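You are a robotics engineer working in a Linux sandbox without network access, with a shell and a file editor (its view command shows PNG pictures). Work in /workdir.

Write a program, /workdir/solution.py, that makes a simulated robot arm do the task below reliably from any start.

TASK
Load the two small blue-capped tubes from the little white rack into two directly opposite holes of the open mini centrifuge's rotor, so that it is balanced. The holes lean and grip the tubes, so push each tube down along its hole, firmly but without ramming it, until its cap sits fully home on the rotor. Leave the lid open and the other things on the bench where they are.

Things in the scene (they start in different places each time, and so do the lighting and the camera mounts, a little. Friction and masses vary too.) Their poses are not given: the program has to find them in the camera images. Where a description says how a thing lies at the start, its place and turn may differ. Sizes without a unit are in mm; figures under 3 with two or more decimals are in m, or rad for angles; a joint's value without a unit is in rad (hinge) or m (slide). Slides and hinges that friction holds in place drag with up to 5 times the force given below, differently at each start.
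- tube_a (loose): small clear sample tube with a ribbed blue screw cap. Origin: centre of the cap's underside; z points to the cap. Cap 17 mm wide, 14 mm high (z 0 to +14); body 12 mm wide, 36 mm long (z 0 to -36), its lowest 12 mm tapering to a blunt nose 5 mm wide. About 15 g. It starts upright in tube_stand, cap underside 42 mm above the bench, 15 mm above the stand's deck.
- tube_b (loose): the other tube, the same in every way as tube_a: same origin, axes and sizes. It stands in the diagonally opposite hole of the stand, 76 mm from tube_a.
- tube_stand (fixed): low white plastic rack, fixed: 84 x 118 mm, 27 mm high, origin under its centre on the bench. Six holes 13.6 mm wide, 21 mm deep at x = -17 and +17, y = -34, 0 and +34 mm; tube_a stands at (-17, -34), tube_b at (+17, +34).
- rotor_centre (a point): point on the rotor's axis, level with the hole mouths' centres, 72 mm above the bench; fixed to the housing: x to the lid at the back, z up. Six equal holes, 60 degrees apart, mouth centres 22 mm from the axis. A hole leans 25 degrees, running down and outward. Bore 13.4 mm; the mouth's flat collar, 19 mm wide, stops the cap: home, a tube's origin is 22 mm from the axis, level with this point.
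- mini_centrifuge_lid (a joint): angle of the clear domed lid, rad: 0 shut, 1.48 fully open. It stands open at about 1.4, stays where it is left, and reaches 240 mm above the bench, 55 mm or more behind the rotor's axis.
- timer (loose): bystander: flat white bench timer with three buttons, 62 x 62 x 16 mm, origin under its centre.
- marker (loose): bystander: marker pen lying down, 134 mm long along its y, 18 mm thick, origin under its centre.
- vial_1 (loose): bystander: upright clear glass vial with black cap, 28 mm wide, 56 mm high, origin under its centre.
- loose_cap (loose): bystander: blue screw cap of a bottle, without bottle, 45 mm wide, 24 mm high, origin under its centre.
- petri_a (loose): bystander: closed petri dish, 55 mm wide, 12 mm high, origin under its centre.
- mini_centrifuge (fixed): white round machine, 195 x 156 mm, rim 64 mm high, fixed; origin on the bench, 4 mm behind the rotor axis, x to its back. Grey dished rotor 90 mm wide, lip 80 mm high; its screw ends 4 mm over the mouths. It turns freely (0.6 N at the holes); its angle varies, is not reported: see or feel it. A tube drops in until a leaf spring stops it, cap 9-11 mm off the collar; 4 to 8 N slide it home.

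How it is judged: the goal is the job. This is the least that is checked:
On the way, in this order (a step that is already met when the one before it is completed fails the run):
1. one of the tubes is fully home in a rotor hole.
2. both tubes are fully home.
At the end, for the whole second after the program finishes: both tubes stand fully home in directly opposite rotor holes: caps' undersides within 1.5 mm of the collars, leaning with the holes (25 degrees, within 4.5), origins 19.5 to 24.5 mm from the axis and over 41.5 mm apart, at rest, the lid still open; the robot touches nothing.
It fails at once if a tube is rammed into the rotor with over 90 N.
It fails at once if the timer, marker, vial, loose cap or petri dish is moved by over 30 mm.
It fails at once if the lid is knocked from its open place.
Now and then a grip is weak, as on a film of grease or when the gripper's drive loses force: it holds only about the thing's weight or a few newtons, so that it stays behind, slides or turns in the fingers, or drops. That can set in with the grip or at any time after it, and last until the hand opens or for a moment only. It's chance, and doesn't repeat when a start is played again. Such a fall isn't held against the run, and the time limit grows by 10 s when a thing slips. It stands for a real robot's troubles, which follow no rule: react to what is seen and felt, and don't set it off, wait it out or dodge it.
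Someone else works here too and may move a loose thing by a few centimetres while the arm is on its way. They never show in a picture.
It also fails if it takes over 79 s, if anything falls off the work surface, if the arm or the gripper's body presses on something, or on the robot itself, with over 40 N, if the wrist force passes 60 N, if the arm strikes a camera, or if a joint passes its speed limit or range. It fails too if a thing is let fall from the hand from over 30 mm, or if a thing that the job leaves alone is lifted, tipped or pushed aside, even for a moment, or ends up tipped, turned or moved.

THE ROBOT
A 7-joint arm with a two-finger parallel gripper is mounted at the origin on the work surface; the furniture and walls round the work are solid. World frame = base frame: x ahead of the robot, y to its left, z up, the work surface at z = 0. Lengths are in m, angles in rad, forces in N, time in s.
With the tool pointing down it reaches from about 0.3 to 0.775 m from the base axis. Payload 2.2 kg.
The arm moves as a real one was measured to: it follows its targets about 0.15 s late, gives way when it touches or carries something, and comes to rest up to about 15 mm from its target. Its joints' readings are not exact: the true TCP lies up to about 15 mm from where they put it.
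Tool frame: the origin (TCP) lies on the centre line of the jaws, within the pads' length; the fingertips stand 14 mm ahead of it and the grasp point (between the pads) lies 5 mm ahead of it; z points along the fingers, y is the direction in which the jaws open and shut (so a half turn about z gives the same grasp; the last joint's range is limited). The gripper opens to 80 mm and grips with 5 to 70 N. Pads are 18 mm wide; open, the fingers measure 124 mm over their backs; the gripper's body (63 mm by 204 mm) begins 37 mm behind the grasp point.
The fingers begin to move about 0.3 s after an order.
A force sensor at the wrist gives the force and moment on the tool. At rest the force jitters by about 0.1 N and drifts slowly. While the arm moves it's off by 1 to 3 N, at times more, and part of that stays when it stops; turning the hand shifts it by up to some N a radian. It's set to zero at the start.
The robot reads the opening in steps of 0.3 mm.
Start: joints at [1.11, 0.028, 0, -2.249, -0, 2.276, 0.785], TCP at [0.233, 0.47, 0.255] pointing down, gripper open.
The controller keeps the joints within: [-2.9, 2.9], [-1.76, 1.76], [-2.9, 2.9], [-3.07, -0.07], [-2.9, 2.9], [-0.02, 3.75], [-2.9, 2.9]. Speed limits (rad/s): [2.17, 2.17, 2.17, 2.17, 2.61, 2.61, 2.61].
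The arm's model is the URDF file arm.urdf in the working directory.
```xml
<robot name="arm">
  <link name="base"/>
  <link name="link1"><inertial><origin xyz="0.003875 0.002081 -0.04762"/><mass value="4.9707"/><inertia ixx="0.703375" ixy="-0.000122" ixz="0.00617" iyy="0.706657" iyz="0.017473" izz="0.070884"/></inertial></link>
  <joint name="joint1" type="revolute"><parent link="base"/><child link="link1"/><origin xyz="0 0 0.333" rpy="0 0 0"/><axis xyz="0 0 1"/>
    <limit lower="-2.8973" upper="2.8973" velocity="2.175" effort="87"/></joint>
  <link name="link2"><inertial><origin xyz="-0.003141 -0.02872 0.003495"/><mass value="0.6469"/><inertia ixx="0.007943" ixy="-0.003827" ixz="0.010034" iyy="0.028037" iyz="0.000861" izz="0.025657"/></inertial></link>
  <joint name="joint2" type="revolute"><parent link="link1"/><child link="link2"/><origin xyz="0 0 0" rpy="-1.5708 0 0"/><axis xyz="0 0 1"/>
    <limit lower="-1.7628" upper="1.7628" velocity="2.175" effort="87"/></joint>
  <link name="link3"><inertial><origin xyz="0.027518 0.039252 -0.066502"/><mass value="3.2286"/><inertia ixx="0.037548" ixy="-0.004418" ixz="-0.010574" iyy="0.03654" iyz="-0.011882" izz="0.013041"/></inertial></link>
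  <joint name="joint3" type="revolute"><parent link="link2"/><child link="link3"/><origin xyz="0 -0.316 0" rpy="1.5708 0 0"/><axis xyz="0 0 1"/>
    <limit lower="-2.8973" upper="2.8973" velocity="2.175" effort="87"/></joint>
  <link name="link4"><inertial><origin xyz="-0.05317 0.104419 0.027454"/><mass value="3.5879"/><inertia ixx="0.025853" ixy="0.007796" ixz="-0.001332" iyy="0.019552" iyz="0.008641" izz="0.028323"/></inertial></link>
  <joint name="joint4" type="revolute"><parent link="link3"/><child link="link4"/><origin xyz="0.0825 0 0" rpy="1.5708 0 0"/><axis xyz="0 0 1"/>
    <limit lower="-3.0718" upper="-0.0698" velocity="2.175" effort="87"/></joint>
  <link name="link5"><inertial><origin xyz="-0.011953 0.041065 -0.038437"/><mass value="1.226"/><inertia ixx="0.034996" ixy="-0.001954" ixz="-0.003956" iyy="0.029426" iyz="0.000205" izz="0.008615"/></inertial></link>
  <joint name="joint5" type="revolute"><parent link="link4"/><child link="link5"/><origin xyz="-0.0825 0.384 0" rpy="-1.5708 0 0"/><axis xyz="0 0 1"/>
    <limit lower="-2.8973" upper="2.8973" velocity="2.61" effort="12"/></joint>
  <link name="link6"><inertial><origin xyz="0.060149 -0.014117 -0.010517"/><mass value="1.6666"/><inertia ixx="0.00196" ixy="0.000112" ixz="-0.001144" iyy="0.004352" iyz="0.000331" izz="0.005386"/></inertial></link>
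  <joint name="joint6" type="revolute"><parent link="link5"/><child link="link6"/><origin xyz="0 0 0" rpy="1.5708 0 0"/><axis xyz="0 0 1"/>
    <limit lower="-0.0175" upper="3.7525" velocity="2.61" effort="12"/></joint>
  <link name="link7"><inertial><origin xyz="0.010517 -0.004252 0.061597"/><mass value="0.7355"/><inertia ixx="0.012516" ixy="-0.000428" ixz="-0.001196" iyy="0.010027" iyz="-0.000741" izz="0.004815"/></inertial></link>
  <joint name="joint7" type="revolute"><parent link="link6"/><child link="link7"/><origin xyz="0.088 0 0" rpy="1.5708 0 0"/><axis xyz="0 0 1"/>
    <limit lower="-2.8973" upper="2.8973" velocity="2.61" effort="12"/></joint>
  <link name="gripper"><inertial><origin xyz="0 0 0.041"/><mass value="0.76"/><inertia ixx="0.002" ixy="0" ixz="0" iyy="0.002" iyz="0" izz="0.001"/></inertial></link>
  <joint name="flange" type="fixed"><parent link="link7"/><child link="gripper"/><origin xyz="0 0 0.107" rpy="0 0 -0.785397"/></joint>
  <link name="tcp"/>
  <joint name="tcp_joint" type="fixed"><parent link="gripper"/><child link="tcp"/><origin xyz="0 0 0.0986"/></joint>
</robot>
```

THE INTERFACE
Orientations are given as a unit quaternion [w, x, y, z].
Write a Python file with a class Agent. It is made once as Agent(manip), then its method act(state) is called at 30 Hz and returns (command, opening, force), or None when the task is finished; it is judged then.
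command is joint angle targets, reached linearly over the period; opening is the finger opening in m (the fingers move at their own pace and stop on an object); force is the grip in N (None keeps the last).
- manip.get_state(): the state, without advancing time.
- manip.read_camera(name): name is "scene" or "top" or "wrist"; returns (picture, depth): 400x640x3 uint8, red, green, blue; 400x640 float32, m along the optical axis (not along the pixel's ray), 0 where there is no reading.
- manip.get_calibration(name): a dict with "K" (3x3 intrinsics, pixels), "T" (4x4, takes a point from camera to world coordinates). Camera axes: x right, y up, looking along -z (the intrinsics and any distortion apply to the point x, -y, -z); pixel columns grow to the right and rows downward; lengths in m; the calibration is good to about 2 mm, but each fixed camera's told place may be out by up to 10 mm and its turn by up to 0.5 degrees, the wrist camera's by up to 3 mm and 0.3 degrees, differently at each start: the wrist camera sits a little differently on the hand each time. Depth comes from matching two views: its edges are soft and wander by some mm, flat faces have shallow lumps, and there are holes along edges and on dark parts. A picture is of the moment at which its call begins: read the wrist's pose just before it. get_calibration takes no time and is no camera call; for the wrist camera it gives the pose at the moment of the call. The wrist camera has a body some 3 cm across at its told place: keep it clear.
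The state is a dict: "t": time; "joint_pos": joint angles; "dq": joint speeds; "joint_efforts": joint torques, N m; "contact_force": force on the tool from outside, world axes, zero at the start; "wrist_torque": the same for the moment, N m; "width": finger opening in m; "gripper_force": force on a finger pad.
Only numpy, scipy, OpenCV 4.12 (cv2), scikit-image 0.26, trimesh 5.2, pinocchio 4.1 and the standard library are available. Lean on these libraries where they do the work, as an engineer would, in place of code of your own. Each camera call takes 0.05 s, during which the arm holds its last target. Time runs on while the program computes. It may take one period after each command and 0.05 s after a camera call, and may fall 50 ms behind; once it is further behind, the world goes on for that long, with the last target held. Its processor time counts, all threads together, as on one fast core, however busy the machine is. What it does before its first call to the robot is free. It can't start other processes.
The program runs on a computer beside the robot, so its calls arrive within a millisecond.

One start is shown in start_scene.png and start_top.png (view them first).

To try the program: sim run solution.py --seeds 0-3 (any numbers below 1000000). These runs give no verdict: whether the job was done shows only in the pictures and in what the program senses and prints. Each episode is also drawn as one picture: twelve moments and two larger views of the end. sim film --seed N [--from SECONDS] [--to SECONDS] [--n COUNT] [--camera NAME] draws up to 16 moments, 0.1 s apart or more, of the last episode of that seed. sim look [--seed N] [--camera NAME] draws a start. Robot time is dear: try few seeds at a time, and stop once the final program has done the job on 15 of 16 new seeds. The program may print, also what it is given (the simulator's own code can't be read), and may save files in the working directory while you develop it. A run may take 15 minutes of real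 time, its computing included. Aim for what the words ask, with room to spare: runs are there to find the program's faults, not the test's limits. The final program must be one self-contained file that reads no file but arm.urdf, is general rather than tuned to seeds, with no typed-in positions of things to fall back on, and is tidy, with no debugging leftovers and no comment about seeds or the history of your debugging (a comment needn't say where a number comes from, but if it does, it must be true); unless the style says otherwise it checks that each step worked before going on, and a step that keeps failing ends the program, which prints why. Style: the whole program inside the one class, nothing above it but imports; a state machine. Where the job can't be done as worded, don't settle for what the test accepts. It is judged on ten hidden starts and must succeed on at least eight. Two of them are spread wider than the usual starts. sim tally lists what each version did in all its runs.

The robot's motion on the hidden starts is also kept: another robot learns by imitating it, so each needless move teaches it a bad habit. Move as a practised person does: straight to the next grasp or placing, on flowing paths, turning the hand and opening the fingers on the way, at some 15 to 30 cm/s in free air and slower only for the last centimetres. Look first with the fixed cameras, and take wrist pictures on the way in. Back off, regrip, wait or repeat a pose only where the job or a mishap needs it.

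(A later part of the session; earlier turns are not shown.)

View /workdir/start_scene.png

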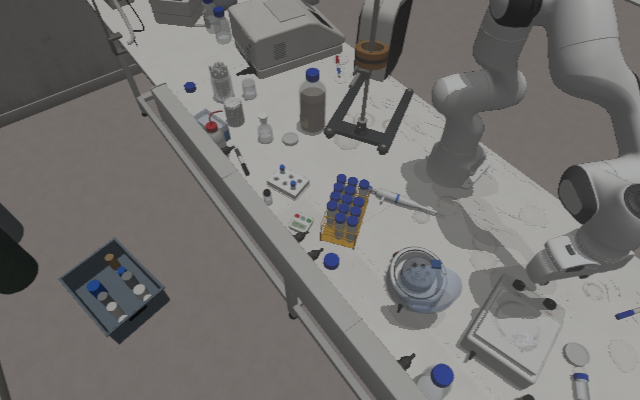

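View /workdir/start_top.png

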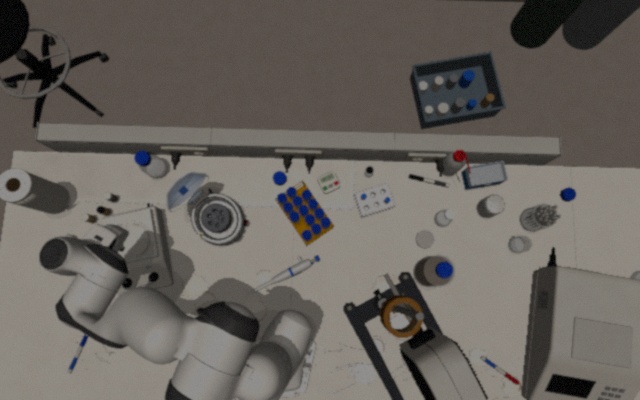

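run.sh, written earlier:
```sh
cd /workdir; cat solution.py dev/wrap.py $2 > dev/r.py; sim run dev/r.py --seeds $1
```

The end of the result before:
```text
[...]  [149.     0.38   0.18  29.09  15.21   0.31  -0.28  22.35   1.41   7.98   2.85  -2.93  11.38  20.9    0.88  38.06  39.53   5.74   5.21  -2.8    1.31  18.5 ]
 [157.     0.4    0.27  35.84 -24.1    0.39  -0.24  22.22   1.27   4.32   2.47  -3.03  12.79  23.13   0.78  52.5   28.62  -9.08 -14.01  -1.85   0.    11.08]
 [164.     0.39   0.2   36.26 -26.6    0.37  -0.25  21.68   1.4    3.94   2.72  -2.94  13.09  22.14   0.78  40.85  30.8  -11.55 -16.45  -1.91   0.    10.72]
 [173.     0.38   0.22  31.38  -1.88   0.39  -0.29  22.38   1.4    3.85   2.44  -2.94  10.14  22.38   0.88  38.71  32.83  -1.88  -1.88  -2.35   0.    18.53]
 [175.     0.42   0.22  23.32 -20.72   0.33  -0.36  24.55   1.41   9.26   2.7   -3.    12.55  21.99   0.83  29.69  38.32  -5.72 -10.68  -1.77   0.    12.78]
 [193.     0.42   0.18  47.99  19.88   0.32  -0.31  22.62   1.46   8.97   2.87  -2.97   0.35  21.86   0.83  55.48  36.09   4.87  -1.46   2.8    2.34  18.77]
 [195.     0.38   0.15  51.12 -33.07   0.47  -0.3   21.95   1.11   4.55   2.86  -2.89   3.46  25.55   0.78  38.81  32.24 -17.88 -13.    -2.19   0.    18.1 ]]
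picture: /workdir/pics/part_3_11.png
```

```bash
cd /workdir && cat > dev/e3.py <<'E'
from ed import *
edit('''        high = [np.r_[(first[-1] + share * (last[0] - first[-1]))[:2], self.TRAVEL_HEIGHT] for share in shares]
''','''        high = []
        for share in shares:
            point = np.r_[(first[-1] + share * (last[0] - first[-1]))[:2], self.TRAVEL_HEIGHT]
            cramp = max(0, self.FOLDED - self.shift(self.target + share * (goal - self.target), point)[3])
            high.append(point + 2.7 * share * (1 - share) * cramp * self.unit(point * [1, 1, 0]))
''',
'''    CLEARANCE = 0.035
''','''    FOLDED = -2.76  # elbow angle beyond which a route is bowed out, away from the base
    CLEARANCE = 0.035
''',
'''        bend = np.linalg.norm(''','''        sweep = np.abs(goal - self.target).max() + 1e-6
        acceleration = self.ACCELERATION * min(1, gone[-1] / (0.25 * sweep))
        bend = np.linalg.norm(''',
'(np.abs(goal - self.target).max() * np.gradient','(sweep * np.gradient',
'2 * self.ACCELERATION * np.abs(gone','2 * acceleration * np.abs(gone',
'''    LYING_SLANTS = np.radians([42, 48, 54])
''','''    LYING_SLANTS = np.radians([52, 64, 76])
    ASKEW = np.radians(25)  # as much as a hole can turn a tube in the fingers
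''',
'''        self.postures = self.planned_angle = None
''','''        self.slants = list(self.GRIP_SLANTS)
        self.postures = self.planned_angle = None
''',
'''        plan = self.plan_on_bench(self.place, view)
        if plan is None:
            print("Giving up: the fallen tube lies where the hand cannot get at it.")
            return "FAILED"
        grip, goal = plan
''','''        plan = self.plan_on_bench(self.place, view)
        if plan is None or not self.loaded:
            print("Giving up: the hand cannot take the fallen tube in a way that would fit under the lid."
                  if plan else "Giving up: the fallen tube lies where the hand cannot get at it.")
            return "FAILED"
        slant, grip, goal = plan
        self.slants[1] = slant - self.ASKEW
        self.plan_loading([self.hole_angle], (-1, 1))
''',
'''        grip = self.slanted_grip(self.GRIP_SLANTS[self.loaded])
''','''        grip = self.slanted_grip(self.slants[self.loaded])
''',
'along = self.slanted_grip(self.GRIP_SLANTS[self.loaded])','along = self.slanted_grip(self.slants[self.loaded])',
'(ahead, self.slanted_grip(self.GRIP_SLANTS[self.loaded])','(ahead, self.slanted_grip(self.slants[self.loaded])',
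'zip(self.GRIP_SLANTS, (0','zip(self.slants, (0',
'self.slanted_grip(self.GRIP_SLANTS[index])','self.slanted_grip(self.slants[index])',
'''the gripper's body, the wrist and the camera to''','''the fingers, the gripper's body, the wrist and the camera to''',
'''        body = np.linalg.norm(p - np.clip''','''        fingers = np.linalg.norm(p - np.clip(p, [-0.004, -0.028, -0.04], [0.004, 0.028, 0.009]), axis=1) - 0.005
        body = np.linalg.norm(p - np.clip''',
'np.min([body, wrist, camera]','np.min([fingers, body, wrist, camera]')
method('plan_on_bench','''
    def plan_on_bench(self, place, view):
        """Slant, grip and posture for a lying tube, with the fingertips just above what it lies on, or None."""
        near = view.points[::5, ::5][((view.depth > 0.14) & (self.edge_jump(view) < 0.01))[::5, ::5]]
        near = near[(near[:, 2] > place[0][2] - 0.003) & (np.minimum(*self.tube_distance(near, *place)) > 0.007)]
        near = np.vstack([near, self.obstacles[self.obstacles[:, 2] > 0.1]])
        swept = np.vstack([near - height * self.UP for height in (0, 0.04, 0.08)])
        upright = self.easy_posture(place[0], 0)
        plans = [(0.002, None)]
        for slant in self.LYING_SLANTS:
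            axis = self.slanted_grip(slant)[1]
            overhang = 0.009 * (np.sin(slant) + np.cos(slant)) + 0.002 - self.CAP_RADIUS  # of the pads' low corner
            grip = self.GRASP_POINT + overhang * np.array([axis[2], 0, -axis[0]]) - self.CAP_HEIGHT / 2 * axis, axis
            tool = self.tool_for(grip, place, self.UP)
            solutions = [self.solve(tool, np.r_[upright[:6], last], 0.08) for last in np.linspace(-2.6, 2.6, 7)]
            postures = [q for q, miss in solutions if miss < 1e-4 and self.arm_room(q, near).min() > 0
                        and self.shift(q, place[0] + 0.12 * self.UP)[3] > self.FOLDED - 0.15]
            if postures:
                nearest = min(postures, key=lambda q: np.linalg.norm(q - self.target))
                plans.append((min(self.hand_room(tool, swept), 0.012), (slant, grip, nearest)))
        return max(plans, key=lambda plan: plan[0])[1]
''')
edit("s.GRIP_SLANTS=np.radians([8,3]);r=yield from super().reach();del s.GRIP_SLANTS;return r","o=s.slants;s.slants=np.radians([8,3]);r=yield from super().reach();s.slants=o;return r",f='dev/f_askew.py')
E
python dev/e3.py; head -4 dev/f_askew.py > dev/x && mv dev/x dev/f_askew.py;  OPENBLAS_NUM_THREADS=1 python dev/kin.py 300
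```

View /workdir/pics/part_3_11.png

```text
seed rx ry lid psi tx ty T vmax amax q7 q3 lid hand t arm tip skew skew q7
[  0.     0.37   0.14  20.47 -37.54   0.31  -0.4   21.02   0.85   3.42   2.04  -2.96   0.06   6.26   0.73  22.02  26.38 -22.17 -22.17  -2.8    0.     1.38]
[299.     0.46   0.29  59.54  29.16   0.5   -0.22  25.8    1.45  34.71   2.87  -2.75  14.17  30.43  20.88  96.77  39.71  26.52  18.93   2.8    4.36  21.95]
[[  2.     0.4    0.19  48.8   16.72   0.45  -0.29  22.32   1.39   6.91   2.87  -2.85   0.06  29.04   0.88  36.48  27.44   1.72  -4.92   2.8    2.74  18.3 ]
 [ 27.     0.43   0.19  25.15  -5.74   0.35  -0.36  24.55   1.41   8.4    2.32  -2.96  10.15  22.6    0.83  45.42  30.19  -0.74  -0.74  -2.26   0.    20.7 ]
 [123.     0.43   0.15  29.04 -17.98   0.35  -0.26  21.35   1.4    5.58   2.33  -2.85   9.56  10.69  19.68  40.57  29.76  -7.96  -2.98  -2.16   0.    17.5 ]
 [193.     0.42   0.18  47.99  19.88   0.32  -0.31  22.85   1.41   6.92   2.87  -2.88   0.35  23.23   0.83  56.99  31.6    4.87  -1.46   2.8    2.34  18.83]
 [195.     0.38   0.15  51.12 -33.07   0.47  -0.3   22.02   1.1    4.59   2.86  -2.88   3.46  25.55   0.78  38.81  29.16 -17.88 -13.    -2.19   0.    18.13]
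 [261.     0.4    0.23  55.11  15.77   0.42  -0.27  22.38   1.37   7.04   2.87  -2.85   1.88  27.76   0.88  35.8   30.72   0.77  -4.79   2.8    0.87  18.4 ]
 [264.     0.41   0.21  35.71 -33.72   0.35  -0.38  24.12   1.41   6.9    2.62  -2.92  10.93   6.26  15.78  22.02  30.03 -18.51 -18.51  -1.83   0.    20.27]
 [275.     0.45   0.26  21.6  -19.1    0.37  -0.39  24.17   1.06   3.58   2.17  -2.89  12.27   6.86  15.63  26.69  30.28  -4.1   -9.08  -1.77   0.    11.93]
 [289.     0.44   0.15  31.98 -19.91   0.33  -0.29  22.17   1.41   6.59   2.42  -2.87   9.61  10.67  19.83  45.37  29.02  -4.91  -4.91  -2.19   0.    18.32]]
```

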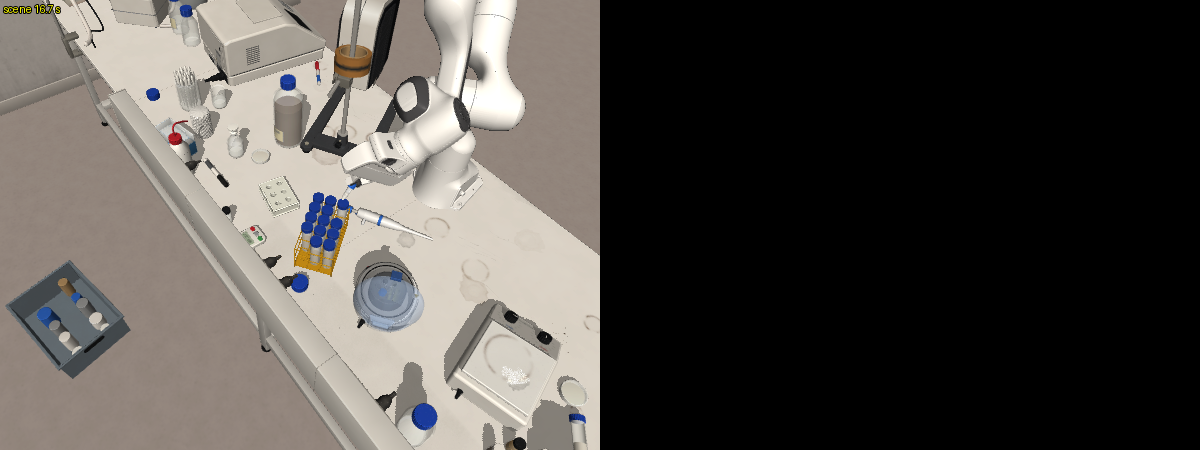

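```bash
cd /workdir && cat > dev/k11.py <<'E'
import sys;sys.path.insert(0,'.')
import kin,inspect
from kin import *
from types import SimpleNamespace as NS
V=NS(points=np.zeros((400,640,3)),depth=np.ones((400,640),'f4'));W=O[(O[:,0]>.15)&(abs(O[:,1])<.5)];V.points[::5,::5]=np.resize(W,(80*128,3)).reshape(80,128,3)
class K2(K):
    n=0
    def look(s): super().look();return V
    def find_lying(s,v,n): return s.lying
    def carry(s):
        s.n+=1
        if s.n!=2: return (yield from super().carry())
        r=np.random.default_rng(int(s.psi*1e6))
        yield from s.rise([.05*s.UP,.14*s.UP]);s.t0=s.st['t']
        while 1:
            p=s.slot+r.uniform(0,.9)*(s.rotor-s.slot)+r.normal(0,.08,3);p[2]=.008;s.lying=p,s.unit(s.heading(r.uniform(0,6.3))+.09*s.UP)
            if np.hypot(*(p-s.rotor)[:2])>.17 and s.plan_on_bench(s.lying,V):break
        s.held=None;s.stray=p;return 'FETCH'
src=inspect.getsource(one).replace("a=K(None)","a=K2(None)").replace("    T=np.array(T);Q=np.array(Q);","    k=np.searchsorted(T,a.t0);T=np.array(T[k:]);Q=np.array(Q[k:]);H=H[k:];").replace("    sk=[","    return np.r_[seed,a.lying[0][:2],np.degrees([np.arctan2(*a.lying[1][1::-1]),a.slants[1],a.lid_angle]),T[-1],abs(V).max(),abs(Ac).max(),abs(Q[:,6]).max(),Q[:,3].min(),Q[:,5].max(),abs(Q[:,2]).max(),lid*1e3,min(hr)*1e3,T[3*np.argmin(hr)]-a.t0,ar*1e3,tip*1e3,a.loaded]\n    sk=[");exec(src)
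if __name__=='__main__':
    R=np.array(Pool(4).map(one,range(100)));np.set_printoptions(precision=2,linewidth=260,threshold=99999)
    print('seed x y dir slant lid T v a q7 q4 q6 q3 lid hand t arm tip');print(R.min(0));print(R.max(0))
    print(R[(R[:,7]>1.7)|(R[:,10]<-2.98)|(R[:,11]>3.72)|(R[:,13]<3)|(R[:,14]<3)|(R[:,16]<10)|(R[:,17]<8)])
E
OPENBLAS_NUM_THREADS=1 python dev/k11.py
```

```text
seed x y dir slant lid T v a q7 q4 q6 q3 lid hand t arm tip
[   0.      0.23   -0.42 -177.7    27.     21.19   26.15    1.08    7.52    1.14   -3.13    2.69    0.08  -43.9   -17.      1.85    0.05    3.57    2.  ]
[ 99.     0.52   0.31 170.79  51.    57.05  33.78   1.87  21.81   2.87  -2.55   3.66   0.87  46.4   57.65  14.2  168.72  74.87   2.  ]
[[   2.      0.37   -0.29   14.31   27.     48.8    32.2     1.43   10.51    2.87   -2.74    2.73    0.87   -7.81   40.09    6.6    22.29   40.86    2.  ]
 [   6.      0.36   -0.22  -40.32   27.     36.33   27.45    1.82   17.69    2.87   -2.73    3.33    0.87    3.26   28.19    3.3    70.86   68.64    2.  ]
 [   8.      0.34    0.1   132.25   27.     34.92   29.73    1.43   12.53    2.59   -2.89    2.82    0.8     2.9    55.69    6.5   102.42   68.72    2.  ]
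 [   9.      0.41   -0.28   35.08   27.     44.04   27.35    1.76   20.7     2.87   -2.72    3.38    0.87    2.32   27.51    3.4    69.33   51.36    2.  ]
 [  16.      0.39   -0.29  -49.96   27.     28.63   28.32    1.48   19.48    2.37   -2.69    3.03    0.28    2.64   29.47    3.     43.31   59.15    2.  ]
 [  18.      0.27    0.13  -44.32   27.     33.86   28.42    1.7    16.35    2.62   -2.9     3.09    0.8     8.63   40.52    4.7    78.66   74.87    2.  ]
 [  25.      0.43   -0.19  -87.97   27.     28.89   26.15    1.44   17.73    2.5    -2.87    3.09    0.59    2.46   21.79    8.4    61.07   33.6     2.  ]
 [  27.      0.47   -0.25 -177.24   27.     25.15   30.3     1.43   10.94    2.32   -2.69    3.05    0.6     2.31   17.46    4.15   24.53   50.03    2.  ]
 [  30.      0.33   -0.2   -60.11   27.     28.58   27.85    1.42   13.78    2.45   -2.75    2.87    0.63    2.49   29.81    3.7    25.19   70.1     2.  ]
 [  31.      0.51    0.31 -121.93   27.     46.77   28.72    1.53   17.08    2.87   -2.65    3.42    0.56  -43.9    10.57    4.8   168.72   16.24    2.  ]
 [  33.      0.45   -0.31  -72.98   27.     56.     30.22    1.42   12.1     2.87   -2.7     2.77    0.87   -0.83    3.98    3.5    24.45   41.76    2.  ]
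 [  34.      0.39   -0.32 -140.07   39.     32.8    27.72    1.44   19.1     2.5    -2.84    3.19    0.67   27.38   23.98    3.2     1.43   60.47    2.  ]
 [  35.      0.4    -0.35   26.55   27.     57.05   29.03    1.55    7.92    2.82   -2.73    2.88    0.55    2.18   37.52    4.55   19.27   55.33    2.  ]
 [  36.      0.51   -0.3  -142.66   27.     51.03   27.72    1.43   17.13    2.79   -2.74    3.06    0.39    2.24   15.62    2.75   34.54   13.62    2.  ]
 [  38.      0.4    -0.28  -95.86   27.     46.17   27.18    1.48   16.34    2.76   -2.72    3.08    0.67    2.71   41.32    3.     25.17   57.74    2.  ]
 [  39.      0.4    -0.2   -38.01   27.     25.73   27.08    1.42   16.43    2.27   -2.69    3.09    0.87    2.56   37.47    3.2    47.04   43.81    2.  ]
 [  40.      0.28    0.04  -79.25   51.     52.37   30.35    1.73   10.16    2.82   -3.13    3.38    0.72   27.04    1.52    8.35  137.93   74.65    2.  ]
 [  45.      0.44   -0.17  -74.06   27.     50.34   26.52    1.42   14.88    2.85   -2.65    3.11    0.08    2.24   36.08    3.     75.86   22.16    2.  ]
 [  46.      0.32   -0.21  169.91   51.     33.63   28.28    1.76   12.15    2.87   -2.91    3.56    0.87   35.36    4.66    4.2    42.42   52.97    2.  ]
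 [  48.      0.34   -0.21  -95.9    27.     40.39   26.82    1.41   16.94    2.58   -2.7     3.09    0.61    2.22   25.7     3.95   29.31   47.94    2.  ]
 [  49.      0.39   -0.34 -149.02   51.     35.76   27.52    1.5    14.69    2.59   -2.91    3.55    0.56   46.4    20.65    2.9     4.97   54.77    2.  ]
 [  50.      0.34   -0.23  120.52   51.     41.34   29.63    1.87   11.5     2.87   -2.83    3.45    0.87   31.83    5.24    4.55    7.34   56.46    2.  ]
 [  54.      0.43   -0.31  -83.53   27.     28.23   28.18    1.42   12.34    2.42   -2.74    2.86    0.67    2.4    19.88    3.6    22.18   58.22    2.  ]
 [  57.      0.39   -0.28  -65.06   27.     53.38   28.27    1.45   12.8     2.87   -2.63    2.79    0.87    2.98   32.45    3.6     0.05   57.17    2.  ]
 [  59.      0.32   -0.26  122.84   39.     24.98   30.      1.8     9.62    2.87   -2.84    3.36    0.87   27.4    -1.22    5.9     7.83   53.89    2.  ]
 [  61.      0.39   -0.17 -118.46   27.     46.71   27.52    1.43   18.71    2.72   -2.66    3.06    0.39    2.51   17.91    3.3    43.3     7.43    2.  ]
 [  68.      0.31   -0.16  -72.46   27.     44.86   27.75    1.42   11.49    2.57   -2.84    3.1     0.87    2.55    7.07    3.     50.85   51.92    2.  ]
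 [  69.      0.39   -0.26 -138.78   27.     54.31   27.05    1.44   17.22    2.87   -2.66    3.13    0.27    3.03   20.76    3.4     8.58   58.69    2.  ]
 [  73.      0.45   -0.26 -126.65   27.     30.93   26.78    1.48   13.53    2.58   -2.75    2.89    0.63    2.82   29.71    3.5     2.01   54.73    2.  ]
 [  74.      0.46   -0.27  -97.86   27.     44.94   27.68    1.44   17.      2.81   -2.6     3.1     0.87    2.59    2.63    3.1    35.6    55.48    2.  ]
 [  75.      0.36   -0.19 -107.69   27.     46.44   26.92    1.8    19.86    2.87   -2.82    3.46    0.87    2.27   27.51    8.8    36.2    28.63    2.  ]
 [  76.      0.23   -0.26  -21.54   27.     45.11   29.25    1.46   12.71    2.65   -2.84    2.78    0.78    2.26  -17.      2.55    6.13   32.62    2.  ]
 [  77.      0.44   -0.26  -88.94   51.     29.96   27.75    1.43   18.84    2.51   -2.82    3.49    0.54   33.32    2.75    3.     28.41   57.17    2.  ]
 [  78.      0.42   -0.17 -106.39   27.     40.51   27.95    1.43   20.38    2.55   -2.64    2.96    0.87    2.97   29.95    2.5    54.62   22.72    2.  ]
 [  79.      0.42   -0.13  -43.81   27.     56.58   30.8     1.41   16.67    2.87   -2.6     2.69    0.87    1.82    3.29    5.35   28.44    3.57    2.  ]
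 [  80.      0.43   -0.18  -31.43   27.     27.03   27.08    1.17   18.14    2.53   -2.72    3.01    0.52    2.83   17.8     8.6    67.29   31.05    2.  ]
 [  82.      0.33   -0.23    8.75   51.     32.1    28.15    1.44   18.07    2.84   -2.81    3.42    0.87   17.59    2.64    3.5    44.02   59.59    2.  ]
 [  83.      0.32   -0.25 -177.7    51.     45.06   27.37    1.44   12.26    2.41   -3.04    3.62    0.5    12.05   27.86    7.25   10.6    52.31    2.  ]
 [  84.      0.4    -0.32 -103.02   27.     46.98   28.15    1.44   15.41    2.76   -2.61    3.01    0.87    2.35   33.73    3.8    11.46   56.26    2.  ]
 [  87.      0.28   -0.22  -11.52   39.     27.16   27.62    1.42   19.67    2.46   -2.84    3.13    0.87   27.37    2.26    1.85   36.01   74.07    2.  ]
 [  88.      0.45   -0.4   -13.07   27.     45.28   28.72    1.43   20.02    2.72   -2.7     3.02    0.64    2.48    4.3     3.7    32.01   52.42    2.  ]
 [  91.      0.35   -0.26  125.25   39.     52.52   29.87    1.78    9.13    2.87   -2.85    3.4     0.87    9.15   22.15    4.85   24.88   54.81    2.  ]
 [  93.      0.35   -0.22   52.39   39.     38.41   27.85    1.84   16.66    2.87   -2.78    3.39    0.87   22.92   18.53    3.6    42.9    57.21    2.  ]
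 [  95.      0.32   -0.31  -37.75   39.     29.27   29.12    1.42   11.74    2.31   -2.8     3.12    0.6    27.39    2.7     3.9    18.32   68.8     2.  ]
 [  97.      0.39   -0.27  170.79   39.     40.76   27.42    1.57   10.71    2.77   -2.77    3.43    0.54    9.03   31.23    2.9     8.49   53.88    2.  ]
 [  99.      0.5    -0.34  -67.31   51.     40.47   27.95    1.4    12.1     2.75   -2.88    3.56    0.36   39.31    2.54    3.     64.71   57.19    2.  ]]
```

```bash
cd /workdir && cat > dev/e3.py <<'E'
from ed import *
edit('''    ASKEW = np.radians(25)  # as much as a hole can turn a tube in the fingers
''','',
'''        self.slants[1] = slant - self.ASKEW
''','''        self.slants[1] = (slant + self.GRIP_SLANTS[1]) / 2  # the hand leans half way; the hole turns the rest
''',
'''ACCELERATION, TURN_RATE = 0.28, 0.05, 0.7, 1.4
''','''ACCELERATION = 0.28, 0.05, 0.7
    TURN_RATES = np.array([1.05, 1.05, 1.05, 1.05, 1.4, 1.4, 1.4])
''',
'''        sweep = np.abs(goal - self.target).max() + 1e-6
        acceleration = self.ACCELERATION * min(1, gone[-1] / (0.25 * sweep))
''','''        turning_time = np.max(np.abs(goal - self.target) / self.TURN_RATES) + 1e-6
        acceleration = self.ACCELERATION * min(1, gone[-1] / (0.5 * turning_time))
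''',
'self.TURN_RATE / (sweep * np.gradient','1 / (turning_time * np.gradient',
'key=lambda q: np.linalg.norm(q - self.target))','key=lambda q: np.linalg.norm(q - [self.target, self.postures[1]]))')
E
python dev/e3.py; OPENBLAS_NUM_THREADS=1 python dev/k11.py | head -24
cat > dev/f_lay.py <<'E'
_B=Agent
class Agent(_B):
    _n=0;_which=(2,)
    def carry(s):
        s._n+=1
        if s._n not in s._which: return (yield from super().carry())
        r=np.random.default_rng();P=s._top;P=P[(P[:,2]>.012)&(P[:,2]<.26)][::3];m=.025
        while 1:
            p=np.r_[r.uniform(.36,.5),r.uniform(-.36,-.12),.036];m*=.9993;h=s.heading(r.uniform(0,6.3))
            N=P[np.hypot(*(P-p)[:,:2].T)<.2]
            if np.sum(np.hypot(*(N-p-.02*h)[:,:2].T)<.02+m)>1: continue
            ax=s.slanted_grip(1.2)[1]
            if s.hand_room(s.tool_for((s.GRASP_POINT-.007*ax+[0,0,.012],ax),(p*[1,1,.22]+.036*h,h),s.UP),N)<m: continue
            ax=np.cos(.3)*s.UP+np.sin(.3)*h;q=s.align(s.shift(s.target,p),s.held,(p,ax))
            if s.hand_room(s.pose(q),s.obstacles)>.015 and s.arm_room(q,s.obstacles).min()>.02 and s.shift(q,p+.15*s.UP)[3]>-2.88:break
        yield from s.travel(q,s.way_up(),s.way_up()[::-1]+[]) if np.hypot(*(p-s.slot)[:2])>.14 else s.travel(q,[.13*s.UP,.14*s.UP+(p-s.slot)])
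        s.opening=.038;yield from s.let_go();yield from s.hold(.6,lambda:False);yield from s.travel(s.lookout(p),s.way_up())
        print('(laid down at',p,')');return 'SEARCH'
    def note_bystanders(s,v): s._top=v.points[(v.depth>0)&(abs(v.points[...,0]-.4)<.25)&(abs(v.points[...,1])<.55)];super().note_bystanders(v)
E
bash dev/run.sh 2 dev/f_lay.py
```

```text
seed x y dir slant lid T v a q7 q4 q6 q3 lid hand t arm tip
[   0.      0.23   -0.42 -177.7    39.5    21.19   26.98    1.06    6.23    1.94   -3.13    2.85    0.16  -44.53  -17.      2.45    1.43    5.45    2.  ]
[ 99.     0.52   0.31 170.79  51.5   57.05  35.12   1.73  19.46   2.87  -2.64   3.67   0.87  47.09  60.66  14.95 156.31  74.79   2.  ]
[[  24.      0.36   -0.31  129.02   45.5    42.09   29.97    1.43    6.81    2.82   -2.92    3.4     0.43   25.61   23.75    6.1     7.23   47.75    2.  ]
 [  31.      0.51    0.31 -121.93   39.5    46.77   28.67    1.49   12.17    2.87   -2.75    3.44    0.87  -44.53   -0.44   10.45  156.31   14.38    2.  ]
 [  34.      0.39   -0.32 -140.07   45.5    32.8    28.98    1.42   16.98    2.61   -2.89    3.38    0.67   39.56   23.98    3.6     1.43   54.79    2.  ]
 [  40.      0.28    0.04  -79.25   51.5    52.37   31.52    1.73    8.72    2.82   -3.13    3.38    0.72   27.75    0.38    9.05  131.76   74.1     2.  ]
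 [  50.      0.34   -0.23  120.52   51.5    41.34   30.93    1.45    9.99    2.87   -2.83    3.46    0.87   32.5     5.24    5.15    7.58   56.47    2.  ]
 [  59.      0.32   -0.26  122.84   45.5    24.98   31.27    1.41    7.28    2.87   -2.84    3.36    0.87   43.94   -2.04    6.6     7.77   52.25    2.  ]
 [  61.      0.39   -0.17 -118.46   39.5    46.71   27.82    1.42   15.96    2.76   -2.78    3.17    0.39   36.18   17.91    3.5    43.3     7.43    2.  ]
 [  69.      0.39   -0.26 -138.78   39.5    54.31   27.58    1.42   14.19    2.76   -2.79    3.19    0.27   24.71   20.76    3.7     8.6    52.82    2.  ]
 [  74.      0.46   -0.27  -97.86   39.5    44.94   29.25    1.16   15.41    2.87   -2.74    3.14    0.87   36.2     2.63    3.7    35.6    51.79    2.  ]
 [  76.      0.23   -0.26  -21.54   39.5    45.11   30.1     1.41   10.03    2.6    -2.86    3.13    0.78   36.11  -17.      3.05   10.54   36.38    2.  ]
 [  77.      0.44   -0.26  -88.94   51.5    29.96   28.48    1.42   15.09    2.49   -2.83    3.5     0.51   34.04    2.75    3.5    83.66   60.11    2.  ]
 [  79.      0.42   -0.13  -43.81   39.5    56.58   31.15    1.41   10.74    2.64   -2.68    2.96    0.47   36.28    3.29    5.7    28.44    5.45    2.  ]
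 [  82.      0.33   -0.23    8.75   51.5    32.1    29.32    1.42   11.45    2.85   -2.83    3.43    0.87   18.27    2.64    4.2    55.55   61.57    2.  ]
 [  83.      0.32   -0.25 -177.7    51.5    45.06   28.37    1.42   14.8     2.39   -3.04    3.64    0.5    12.73   27.26    7.95    6.64   51.69    2.  ]
 [  85.      0.3    -0.21   52.56   45.5    38.55   29.9     1.41   10.07    2.82   -2.99    3.43    0.65   32.84   19.76    3.35   62.33   51.48    2.  ]
 [  87.      0.28   -0.22  -11.52   45.5    27.16   29.18    1.24   12.09    2.64   -2.87    3.33    0.87   43.91   -3.07    2.45   49.91   71.79    2.  ]
 [  95.      0.32   -0.31  -37.75   45.5    29.27   30.43    1.41   10.64    2.45   -2.84    3.31    0.75   39.37    2.04    3.75   37.89   67.4     2.  ]
 [  97.      0.39   -0.27  170.79   45.5    40.76   28.32    1.4     7.88    2.44   -2.78    3.43    0.54   18.38   31.29    4.      5.62   49.75    2.  ]
 [  99.      0.5    -0.34  -67.31   51.5    40.47   28.48    1.37   11.23    2.75   -2.88    3.57    0.37   39.99    2.54    3.3    64.27   56.99    2.  ]]
seed 2: ran (35.78 s, 0.29 s of it while the program computed)
  peaks (forces smoothed over 0.04 s; joint_speed as a share of its limit): {'wrist_N': 22.73, 'joint_speed': 0.62}
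  printed:
    REACH@0.1 GRASP@4.3 CARRY@5.0 AIM@8.5 INSERT@8.5 [askew 0 gf 50] [gap 0.0] RELEASE@10.0 CHECK@10.4 [gap 0.2] REACH@10.5 GRASP@14.4 CARRY@15.1 (laid down at [ 0.4911 -0.2428  0.036 ] )
    SEARCH@20.7 FETCH@20.7 GRASP@23.3 CARRY@24.0 AIM@27.8 INSERT@27.8 [askew 13 gf 50] [gap 8.7] RELEASE@29.6 CHECK@30.0 [gap 8.5] Recovering: a tube stands proud of its collar.
    PRESS@30.1 [askew 0 gf 0] CHECK@33.3 [gap 0.0] WITHDRAW@33.4 [gap 0.1] [gap 0.4] Both tubes are home in opposite holes.
    key 1743535 t 34.3417
seed 2 drawn, picture: /workdir/pics/film_28_2.png
1 run
```

View /workdir/pics/film_28_2.png

```bash
cd /workdir && python dev/tr.py 1743535 27.7 33.4 2; awk '$1>20.6 && $1<30.2' data/run_1743535.txt | cut -c1-200 | grep -v trace; python dev/show.py 1743535 27 33.5
```

View /workdir/pics/s.png

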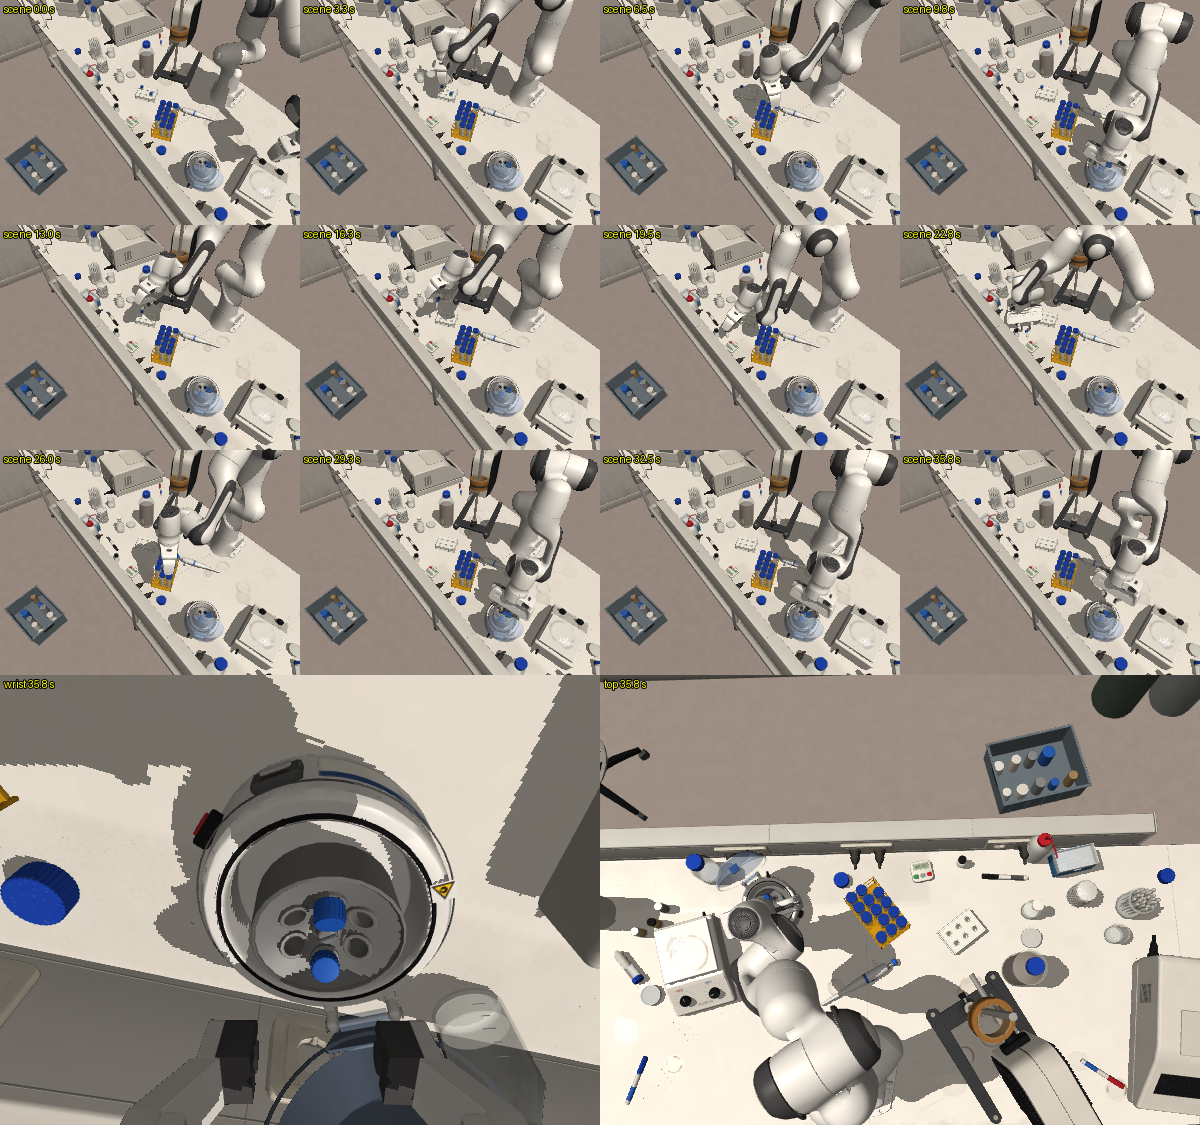

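```text
27.74 CARRY [444. 258. 121.] err [-0.2 -1.  -0.1] F [-0.4  0.9 -0.3] w 14.4 gf 50 [-8.6  1.3 42.3] [-0.1 -1.  -0.3]
27.86 INSERT [444. 259. 119.] err [ 0.1 -0.5 -0.5] F [-0.8  0.2  0.1] w 14.4 gf 50 [-9.4  0.7 41.3] [ 0.7 -0.5 -0.2]
27.93 INSERT [444. 259. 119.] err [ 0.3 -0.3 -0.2] F [-0.3  0.4  0.1] w 14.4 gf 50 [-9.4  0.6 41.4] [ 0.2 -0.5 -0. ]
27.99 INSERT [443. 259. 119.] err [ 0.7 -0.1  0.6] F [0.5 0.4 0.6] w 15.5 gf 12 [-9.1  0.6 40.5] [-0.3 -0.2  0.8]
28.06 INSERT [441. 258. 116.] err [0.4 0.1 0.6] F [-0.6 -0.6 -0.1] w 15.5 gf 12 [-8.2  0.3 37.2] [ 0.6  0.3 -0.4]
28.12 INSERT [438. 258. 113.] err [-0.3  0.4  0. ] F [-0.9  0.1  0.2] w 15.5 gf 12 [-7.3 -0.2 33.2] [ 0.9 -0.4 -0.2]
28.19 INSERT [436. 258. 110.] err [-0.5  0.5 -0.5] F [-0.7  0.3 -0.1] w 15.5 gf 12 [-7.  -0.4 29.4] [ 0.5 -0.5 -0.3]
28.26 INSERT [434. 257. 108.] err [-0.2  0.4 -1.4] F [-1.2 -0.8 -1. ] w 15.5 gf 12 [-5.2 -0.3 26.3] [ 0.8  0.4 -1.4]
28.32 INSERT [432. 256. 107.] err [ 0.1  0.5 -1.1] F [0.5 0.  0.2] w 15.5 gf 12 [-3.4 -0.4 25.1] [-0.4  0.2  0.4]
28.39 INSERT [431. 256. 107.] err [ 1.7  0.9 -0.3] F [2.  1.  0.3] w 15.5 gf 12 [-2.8 -0.3 25. ] [-1.9 -0.3  1.2]
28.46 INSERT [431. 255. 107.] err [3.4 1.2 0.5] F [3.2 1.1 0.1] w 15.5 gf 12 [-2.3 -0.1 24.8] [-3.1 -0.1  1.5]
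28.52 INSERT [430. 255. 107.] err [4.8 1.5 1.5] F [ 4.6  1.6 -0.2] w 14.4 gf 50 [-2.  -0.  24.5] [-4.5 -0.   1.9]
28.59 INSERT [430. 255. 106.] err [5.8 1.7 2.9] F [4.8 1.7 0. ] w 14.4 gf 50 [-2.2  0.1 23. ] [-4.6 -0.1  2.2]
28.66 INSERT [428. 254. 102.] err [5.4 1.6 2.4] F [ 6.5  1.6 -1.1] w 14.4 gf 50 [-2.   0.1 19. ] [-6.5  0.5  1.8]
28.73 INSERT [426. 254.  99.] err [4.8 1.5 1.4] F [ 6.9  2.  -1.2] w 14.4 gf 50 [-1.9 -0.1 14.9] [-7.   0.2  1.9]
28.79 INSERT [425. 253.  96.] err [4.4 1.4 0.5] F [ 6.3  2.2 -1. ] w 14.4 gf 50 [-1.9 -0.1 12. ] [-6.4 -0.2  1.9]
28.86 INSERT [424. 253.  95.] err [4.2 1.4 0.2] F [ 7.4  2.5 -0.3] w 14.4 gf 50 [-1.8 -0.1 10.4] [-7.2 -0.1  3. ]
28.93 INSERT [424. 253.  94.] err [4.4 1.5 1.2] F [8.2 2.8 0.3] w 14.4 gf 50 [-1.6 -0.1 10.1] [-7.7 -0.2  3.9]
28.99 INSERT [424. 253.  94.] err [4.7 1.5 2.1] F [9.2 3.1 1. ] w 14.4 gf 50 [-1.5 -0.1  9.9] [-8.3 -0.1  5. ]
29.06 INSERT [424. 253.  94.] err [4.9 1.6 2.9] F [9.6 2.7 2.3] w 14.4 gf 50 [-1.4 -0.1  9.6] [-8.1  0.5  6.3]
29.12 INSERT [423. 253.  93.] err [5.2 1.7 3.2] F [9.4 2.9 2.9] w 14.4 gf 50 [-1.5 -0.1  8.8] [-7.7  0.2  6.8]
29.19 INSERT [423. 253.  91.] err [4.8 1.7 2.4] F [9.3 2.3 6. ] w 14.4 gf 50 [-1.5 -0.3  6.6] [-6.1  0.7  9.5]
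29.26 INSERT [422. 253.  90.] err [4.5 2.  1.7] F [7.5 1.7 9.9] w 14.4 gf 50 [-1.7 -0.6  4.8] [-2.8  0.7 12.2]
29.32 INSERT [421. 253.  89.] err [4.3 2.3 2. ] F [8.6 2.4 7.8] w 14.4 gf 50 [-1.5 -1.   3.8] [-4.8  0.4 10.8]
29.39 INSERT [421. 253.  88.] err [4.2 2.4 2.1] F [8.7 2.5 6.8] w 14.4 gf 51 [-1.3 -1.1  3.2] [-5.4  0.3 10. ]
29.46 INSERT [421. 253.  88.] err [4.  2.3 2. ] F [10.6  3.8  7. ] w 14.4 gf 52 [-1.2 -1.   3. ] [-7.2 -0.3 11.1]
29.52 INSERT [421. 253.  88.] err [3.9 2.2 1.9] F [11.3  4.1  7.9] w 14.4 gf 52 [-1.1 -1.   2.9] [-7.6 -0.3 12.3]
29.59 RELEASE [421. 253.  88.] err [3.8 2.2 1.8] F [11.9  4.   9.3] w 14.4 gf 53
29.71 RELEASE [420. 253.  88.] err [3.7 2.1 1.6] F [12.9  4.3 11.7] w 14.4 gf 53
29.77 RELEASE [421. 253.  89.] err [4.2 2.4 2.1] F [5.7 1.6 3.3] w 14.4 gf 53
29.84 RELEASE [421. 253.  89.] err [4.2 2.4 2.1] F [6.  1.7 3.2] w 14.4 gf 53
29.91 RELEASE [421. 253.  89.] err [4.2 2.4 2.1] F [6.2 1.7 3.4] w 14.4 gf 53
29.98 RELEASE [421. 253.  89.] err [4.2 2.4 2.1] F [ 2.8 -0.2  6.2] w 15.8 gf 3
30.04 CHECK [420. 253.  88.] err [3.8 1.5 1.8] F [ 1.8 -2.9 11.8] w 20.2 gf 8
30.16 PRESS [420. 252.  89.] err [3.5 1.1 2.4] F [4.7 0.3 5.1] w 22.5 gf 5
30.23 PRESS [420. 252.  89.] err [3.5 1.1 2.4] F [4.3 0.3 5.5] w 22.8 gf 5
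30.29 PRESS [420. 252.  89.] err [3.3 1.  2. ] F [6.2 1.6 4.4] w 22.8 gf 5
30.36 PRESS [419. 252.  90.] err [2.3 0.5 0.8] F [2.9 1.3 1.6] w 22.8 gf 1
30.43 PRESS [417. 251.  91.] err [-0.3 -0.3 -1.9] F [-0.3 -0.1 -0.9] w 22.8 gf 0
30.49 PRESS [416. 252.  95.] err [-3.2 -0.3 -4.5] F [-0.8 -0.  -0.9] w 22.8 gf 0
30.56 PRESS [416. 253. 102.] err [-4.7  0.5 -5. ] F [-0.5  0.3 -0.8] w 22.8 gf 0
30.62 PRESS [417. 254. 109.] err [-4.7  1.  -3.8] F [-0.9  0.5  0.9] w 22.8 gf 0
30.69 PRESS [419. 254. 115.] err [-3.9  0.8 -2.1] F [-1.4  0.4  0.9] w 22.8 gf 0
30.76 PRESS [420. 253. 119.] err [-2.6  0.4 -0.8] F [-0.4  0.5  0.8] w 22.8 gf 0
30.82 PRESS [421. 253. 119.] err [-1.9 -0.5 -0.7] F [-0.4 -0.1 -0. ] w 22.8 gf 0
30.89 PRESS [421. 252. 119.] err [-1.7 -1.  -0.9] F [-0.4  0.1 -0.1] w 22.8 gf 0
30.96 PRESS [421. 252. 119.] err [-1.7 -0.9 -0.9] F [-0.6  0.   0.1] w 22.8 gf 0
31.02 PRESS [421. 253. 119.] err [-2.  -0.5 -0.9] F [-0.7  0.1 -0.1] w 22.8 gf 0
31.09 PRESS [421. 253. 119.] err [-2.1 -0.3 -0.9] F [-0.5  0.4  0. ] w 22.8 gf 0
31.16 PRESS [421. 253. 119.] err [-2.1 -0.3 -0.9] F [-0.4  0.3 -0.1] w 19.5 gf 0
31.23 PRESS [421. 253. 119.] err [-1.9 -0.2 -0.8] F [-0.3  0.1 -0.2] w 13.8 gf 0
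31.29 PRESS [421. 253. 120.] err [-1.7 -0.2 -0.6] F [-0.5  0.2  0. ] w 7.4 gf 0
31.36 PRESS [422. 253. 120.] err [-1.5 -0.2 -0.5] F [-0.4  0.1 -0. ] w 2.0 gf 0
31.43 PRESS [422. 253. 120.] err [-1.3 -0.2 -0.4] F [-0.4  0.3  0.1] w 0.3 gf 0
31.49 PRESS [422. 253. 120.] err [-0.8 -0.1  0.3] F [-0.4  0.5  0.5] w 0.3 gf 0
31.56 PRESS [422. 253. 118.] err [-0.2  0.2  0.8] F [-0.3  0.1  0.3] w 0.3 gf 0
31.62 PRESS [420. 252. 114.] err [-0.1  0.2  0.3] F [-0.2 -0.3  0.2] w 0.3 gf 0
31.69 PRESS [419. 252. 111.] err [-0.2  0.2 -0.7] F [-0.8  0.1 -0.5] w 0.3 gf 0
31.76 PRESS [419. 252. 109.] err [-0.1  0.1 -1.2] F [-0.4 -0.  -0.4] w 0.3 gf 0
31.82 PRESS [418. 251. 108.] err [ 0.1 -0.1 -1.2] F [0.1 0.3 0.1] w 0.3 gf 0
31.89 PRESS [418. 251. 107.] err [-0.2 -0.5 -1.3] F [-0.2  0.6 -0. ] w 0.3 gf 0
31.96 PRESS [416. 250. 105.] err [-0.9 -0.8 -1.5] F [0.2 0.5 1.2] w 0.3 gf 1
32.02 PRESS [416. 251. 105.] err [-0.4 -0.4 -0.7] F [0.4 0.7 3. ] w 0.3 gf 1
32.09 PRESS [416. 251. 105.] err [ 0.  -0.1  0.1] F [0.6 0.4 4.2] w 0.3 gf 2
32.16 PRESS [416. 251. 104.] err [0.4 0.2 0.9] F [1.1 1.  5.3] w 0.3 gf 2
32.23 PRESS [416. 251. 103.] err [0.4 0.3 1.1] F [1.1 1.  5.8] w 0.3 gf 2
32.29 PRESS [414. 250. 101.] err [-1.2 -0.5 -0.5] F [3.5 1.  7.9] w 0.3 gf 5
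32.36 PRESS [414. 250. 101.] err [-0.8 -0.1 -0.6] F [1.2 0.7 9.5] w 0.3 gf 4
32.42 PRESS [414. 250. 101.] err [-0.8 -0.1 -0.6] F [1.5 0.7 9.8] w 0.3 gf 4
32.49 PRESS [414. 250. 101.] err [-0.8 -0.1 -0.6] F [1.3 0.7 9.7] w 0.3 gf 4
32.56 PRESS [414. 250. 100.] err [-0.9 -0.2 -0.7] F [ 2.4  1.2 10.6] w 0.3 gf 5
32.62 PRESS [414. 250. 100.] err [-1.1 -0.3 -0.8] F [ 3.   1.4 11.9] w 0.3 gf 5
32.69 PRESS [414. 250. 100.] err [-1.1 -0.3 -1. ] F [ 3.7  1.7 13.8] w 0.3 gf 6
32.76 PRESS [414. 250. 100.] err [-1.2 -0.4 -1.1] F [ 4.2  1.8 15.4] w 0.3 gf 7
32.83 PRESS [415. 251. 101.] err [0.1 0.3 0.1] F [-2.1  0.4  1.4] w 0.3 gf 1
32.89 PRESS [416. 251. 103.] err [0.9 0.7 0.4] F [-1.4  0.2 -1. ] w 0.3 gf 0
32.96 PRESS [418. 252. 106.] err [1.2 1.  0. ] F [-1.7  0.5 -1.3] w 0.3 gf 0
33.02 PRESS [421. 253. 111.] err [ 1.5  1.1 -0.2] F [-0.8  0.5 -0.3] w 1.7 gf 0
33.09 PRESS [423. 254. 117.] err [2.  1.  0.4] F [-0.9  1.1  0. ] w 6.7 gf 0
33.16 PRESS [425. 254. 120.] err [2.  0.6 1. ] F [0.2 0.4 1. ] w 12.8 gf 0
33.23 PRESS [425. 253. 121.] err [1.4 0.4 0.8] F [-0.3  0.1  0.2] w 19.5 gf 0
33.29 CHECK [423. 253. 120.] err [0.5 0.1 0.1] F [-0.5  0.4 -0.6] w 26.2 gf 0
20.68 SEARCH w 38.0 gf 0 [-0.45  0.13 -0.01 -2.2  -0.02  2.35 -1.65]
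20.68    find_racked 0ms []
20.68 FETCH w 38.0 gf 0 [-0.45  0.13 -0.01 -2.2  -0.02  2.35 -1.65]
21.43    find_lying 36ms (array([ 0.503 , -0.2801,  0.0078]), array([-0.4401, -0.8941,  0.0826]))
21.43    plan_on_bench 108ms (np.float64(0.9075712110370514), (array([0.0017, 0.    , 0.0141]), array([-0.788 , -0.    , -0.6157])), array([-0.6701,  0.6908,  0.0283, -1.9338,  0.787 ,  2.345 , -1.627
21.43    plan_loading 36ms None [36.3579 16.7082] (array([ 0.6661,  0.193 , -0.1319, -2.4786, -0.1535,  2.8534, -2.0624]), array([ 0.711 ,  0.2027, -0.1848, -2.5077, -0.1698,  2.9712, -1.9566]))
22.34    find_lying 32ms (array([ 0.503 , -0.28  ,  0.0079]), array([-0.4448, -0.8913,  0.0876]))
22.59    find_lying 36ms (array([ 0.5026, -0.2812,  0.0081]), array([-0.4444, -0.8911,  0.0918]))
22.84    find_lying 36ms (array([ 0.5022, -0.2819,  0.008 ]), array([-0.4522, -0.8883,  0.0805]))
23.32 GRASP w 38.0 gf 0 [-0.67  0.69  0.03 -1.93  0.79  2.34 -1.63]
23.99 CARRY w 14.4 gf 50 [-0.67  0.69  0.03 -1.93  0.79  2.34 -1.63]
24.49    find_held 32ms True (array([0.002 , 0.    , 0.0137]), array([-0.7884, -0.    , -0.6152]))
26.41    find_held 32ms True (array([0.002 , 0.    , 0.0137]), array([-0.7884, -0.    , -0.6152]))
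26.41    find_rotor 8ms None 1 [0.4417 0.2587 0.0721] 18.4
26.66    find_held 28ms True (array([0.002 , 0.    , 0.0137]), array([-0.7884, -0.    , -0.6152]))
26.66    find_rotor 4ms None 2 [0.4416 0.2583 0.0721] 18.8
26.91    find_held 28ms True (array([0.002 , 0.    , 0.0137]), array([-0.7884, -0.    , -0.6152]))
26.91    find_rotor 4ms None 3 [0.4417 0.258  0.0722] 18.4
27.16    find_held 28ms True (array([0.002 , 0.    , 0.0137]), array([-0.7884, -0.    , -0.6152]))
27.16    find_rotor 4ms None 4 [0.4415 0.2582 0.0722] 18.2
27.77 AIM w 14.4 gf 50 [ 0.72  0.23 -0.2  -2.5  -0.2   2.99 -1.94]
27.77    find_held 28ms True (array([0.002 , 0.    , 0.0137]), array([-0.7884, -0.    , -0.6152]))
27.77    find_rotor 4ms None 5 [0.4412 0.2584 0.0722] 18.2
27.77 INSERT w 14.4 gf 50 [ 0.72  0.23 -0.2  -2.5  -0.2   2.99 -1.94]
29.59   gap 0.008722961487338966
29.59 RELEASE w 14.4 gf 53 [ 0.78  0.29 -0.24 -2.56 -0.23  3.12 -1.88]
30.04 CHECK w 20.2 gf 8 [ 0.78  0.29 -0.25 -2.56 -0.23  3.12 -1.88]
30.04    find_rotor 4ms None 5 [0.4412 0.2584 0.0722] 18.2
30.04   gap 0.008525314481786254
30.12 PRESS w 22.5 gf 4 [ 0.78  0.29 -0.25 -2.57 -0.23  3.12 -1.88]
```

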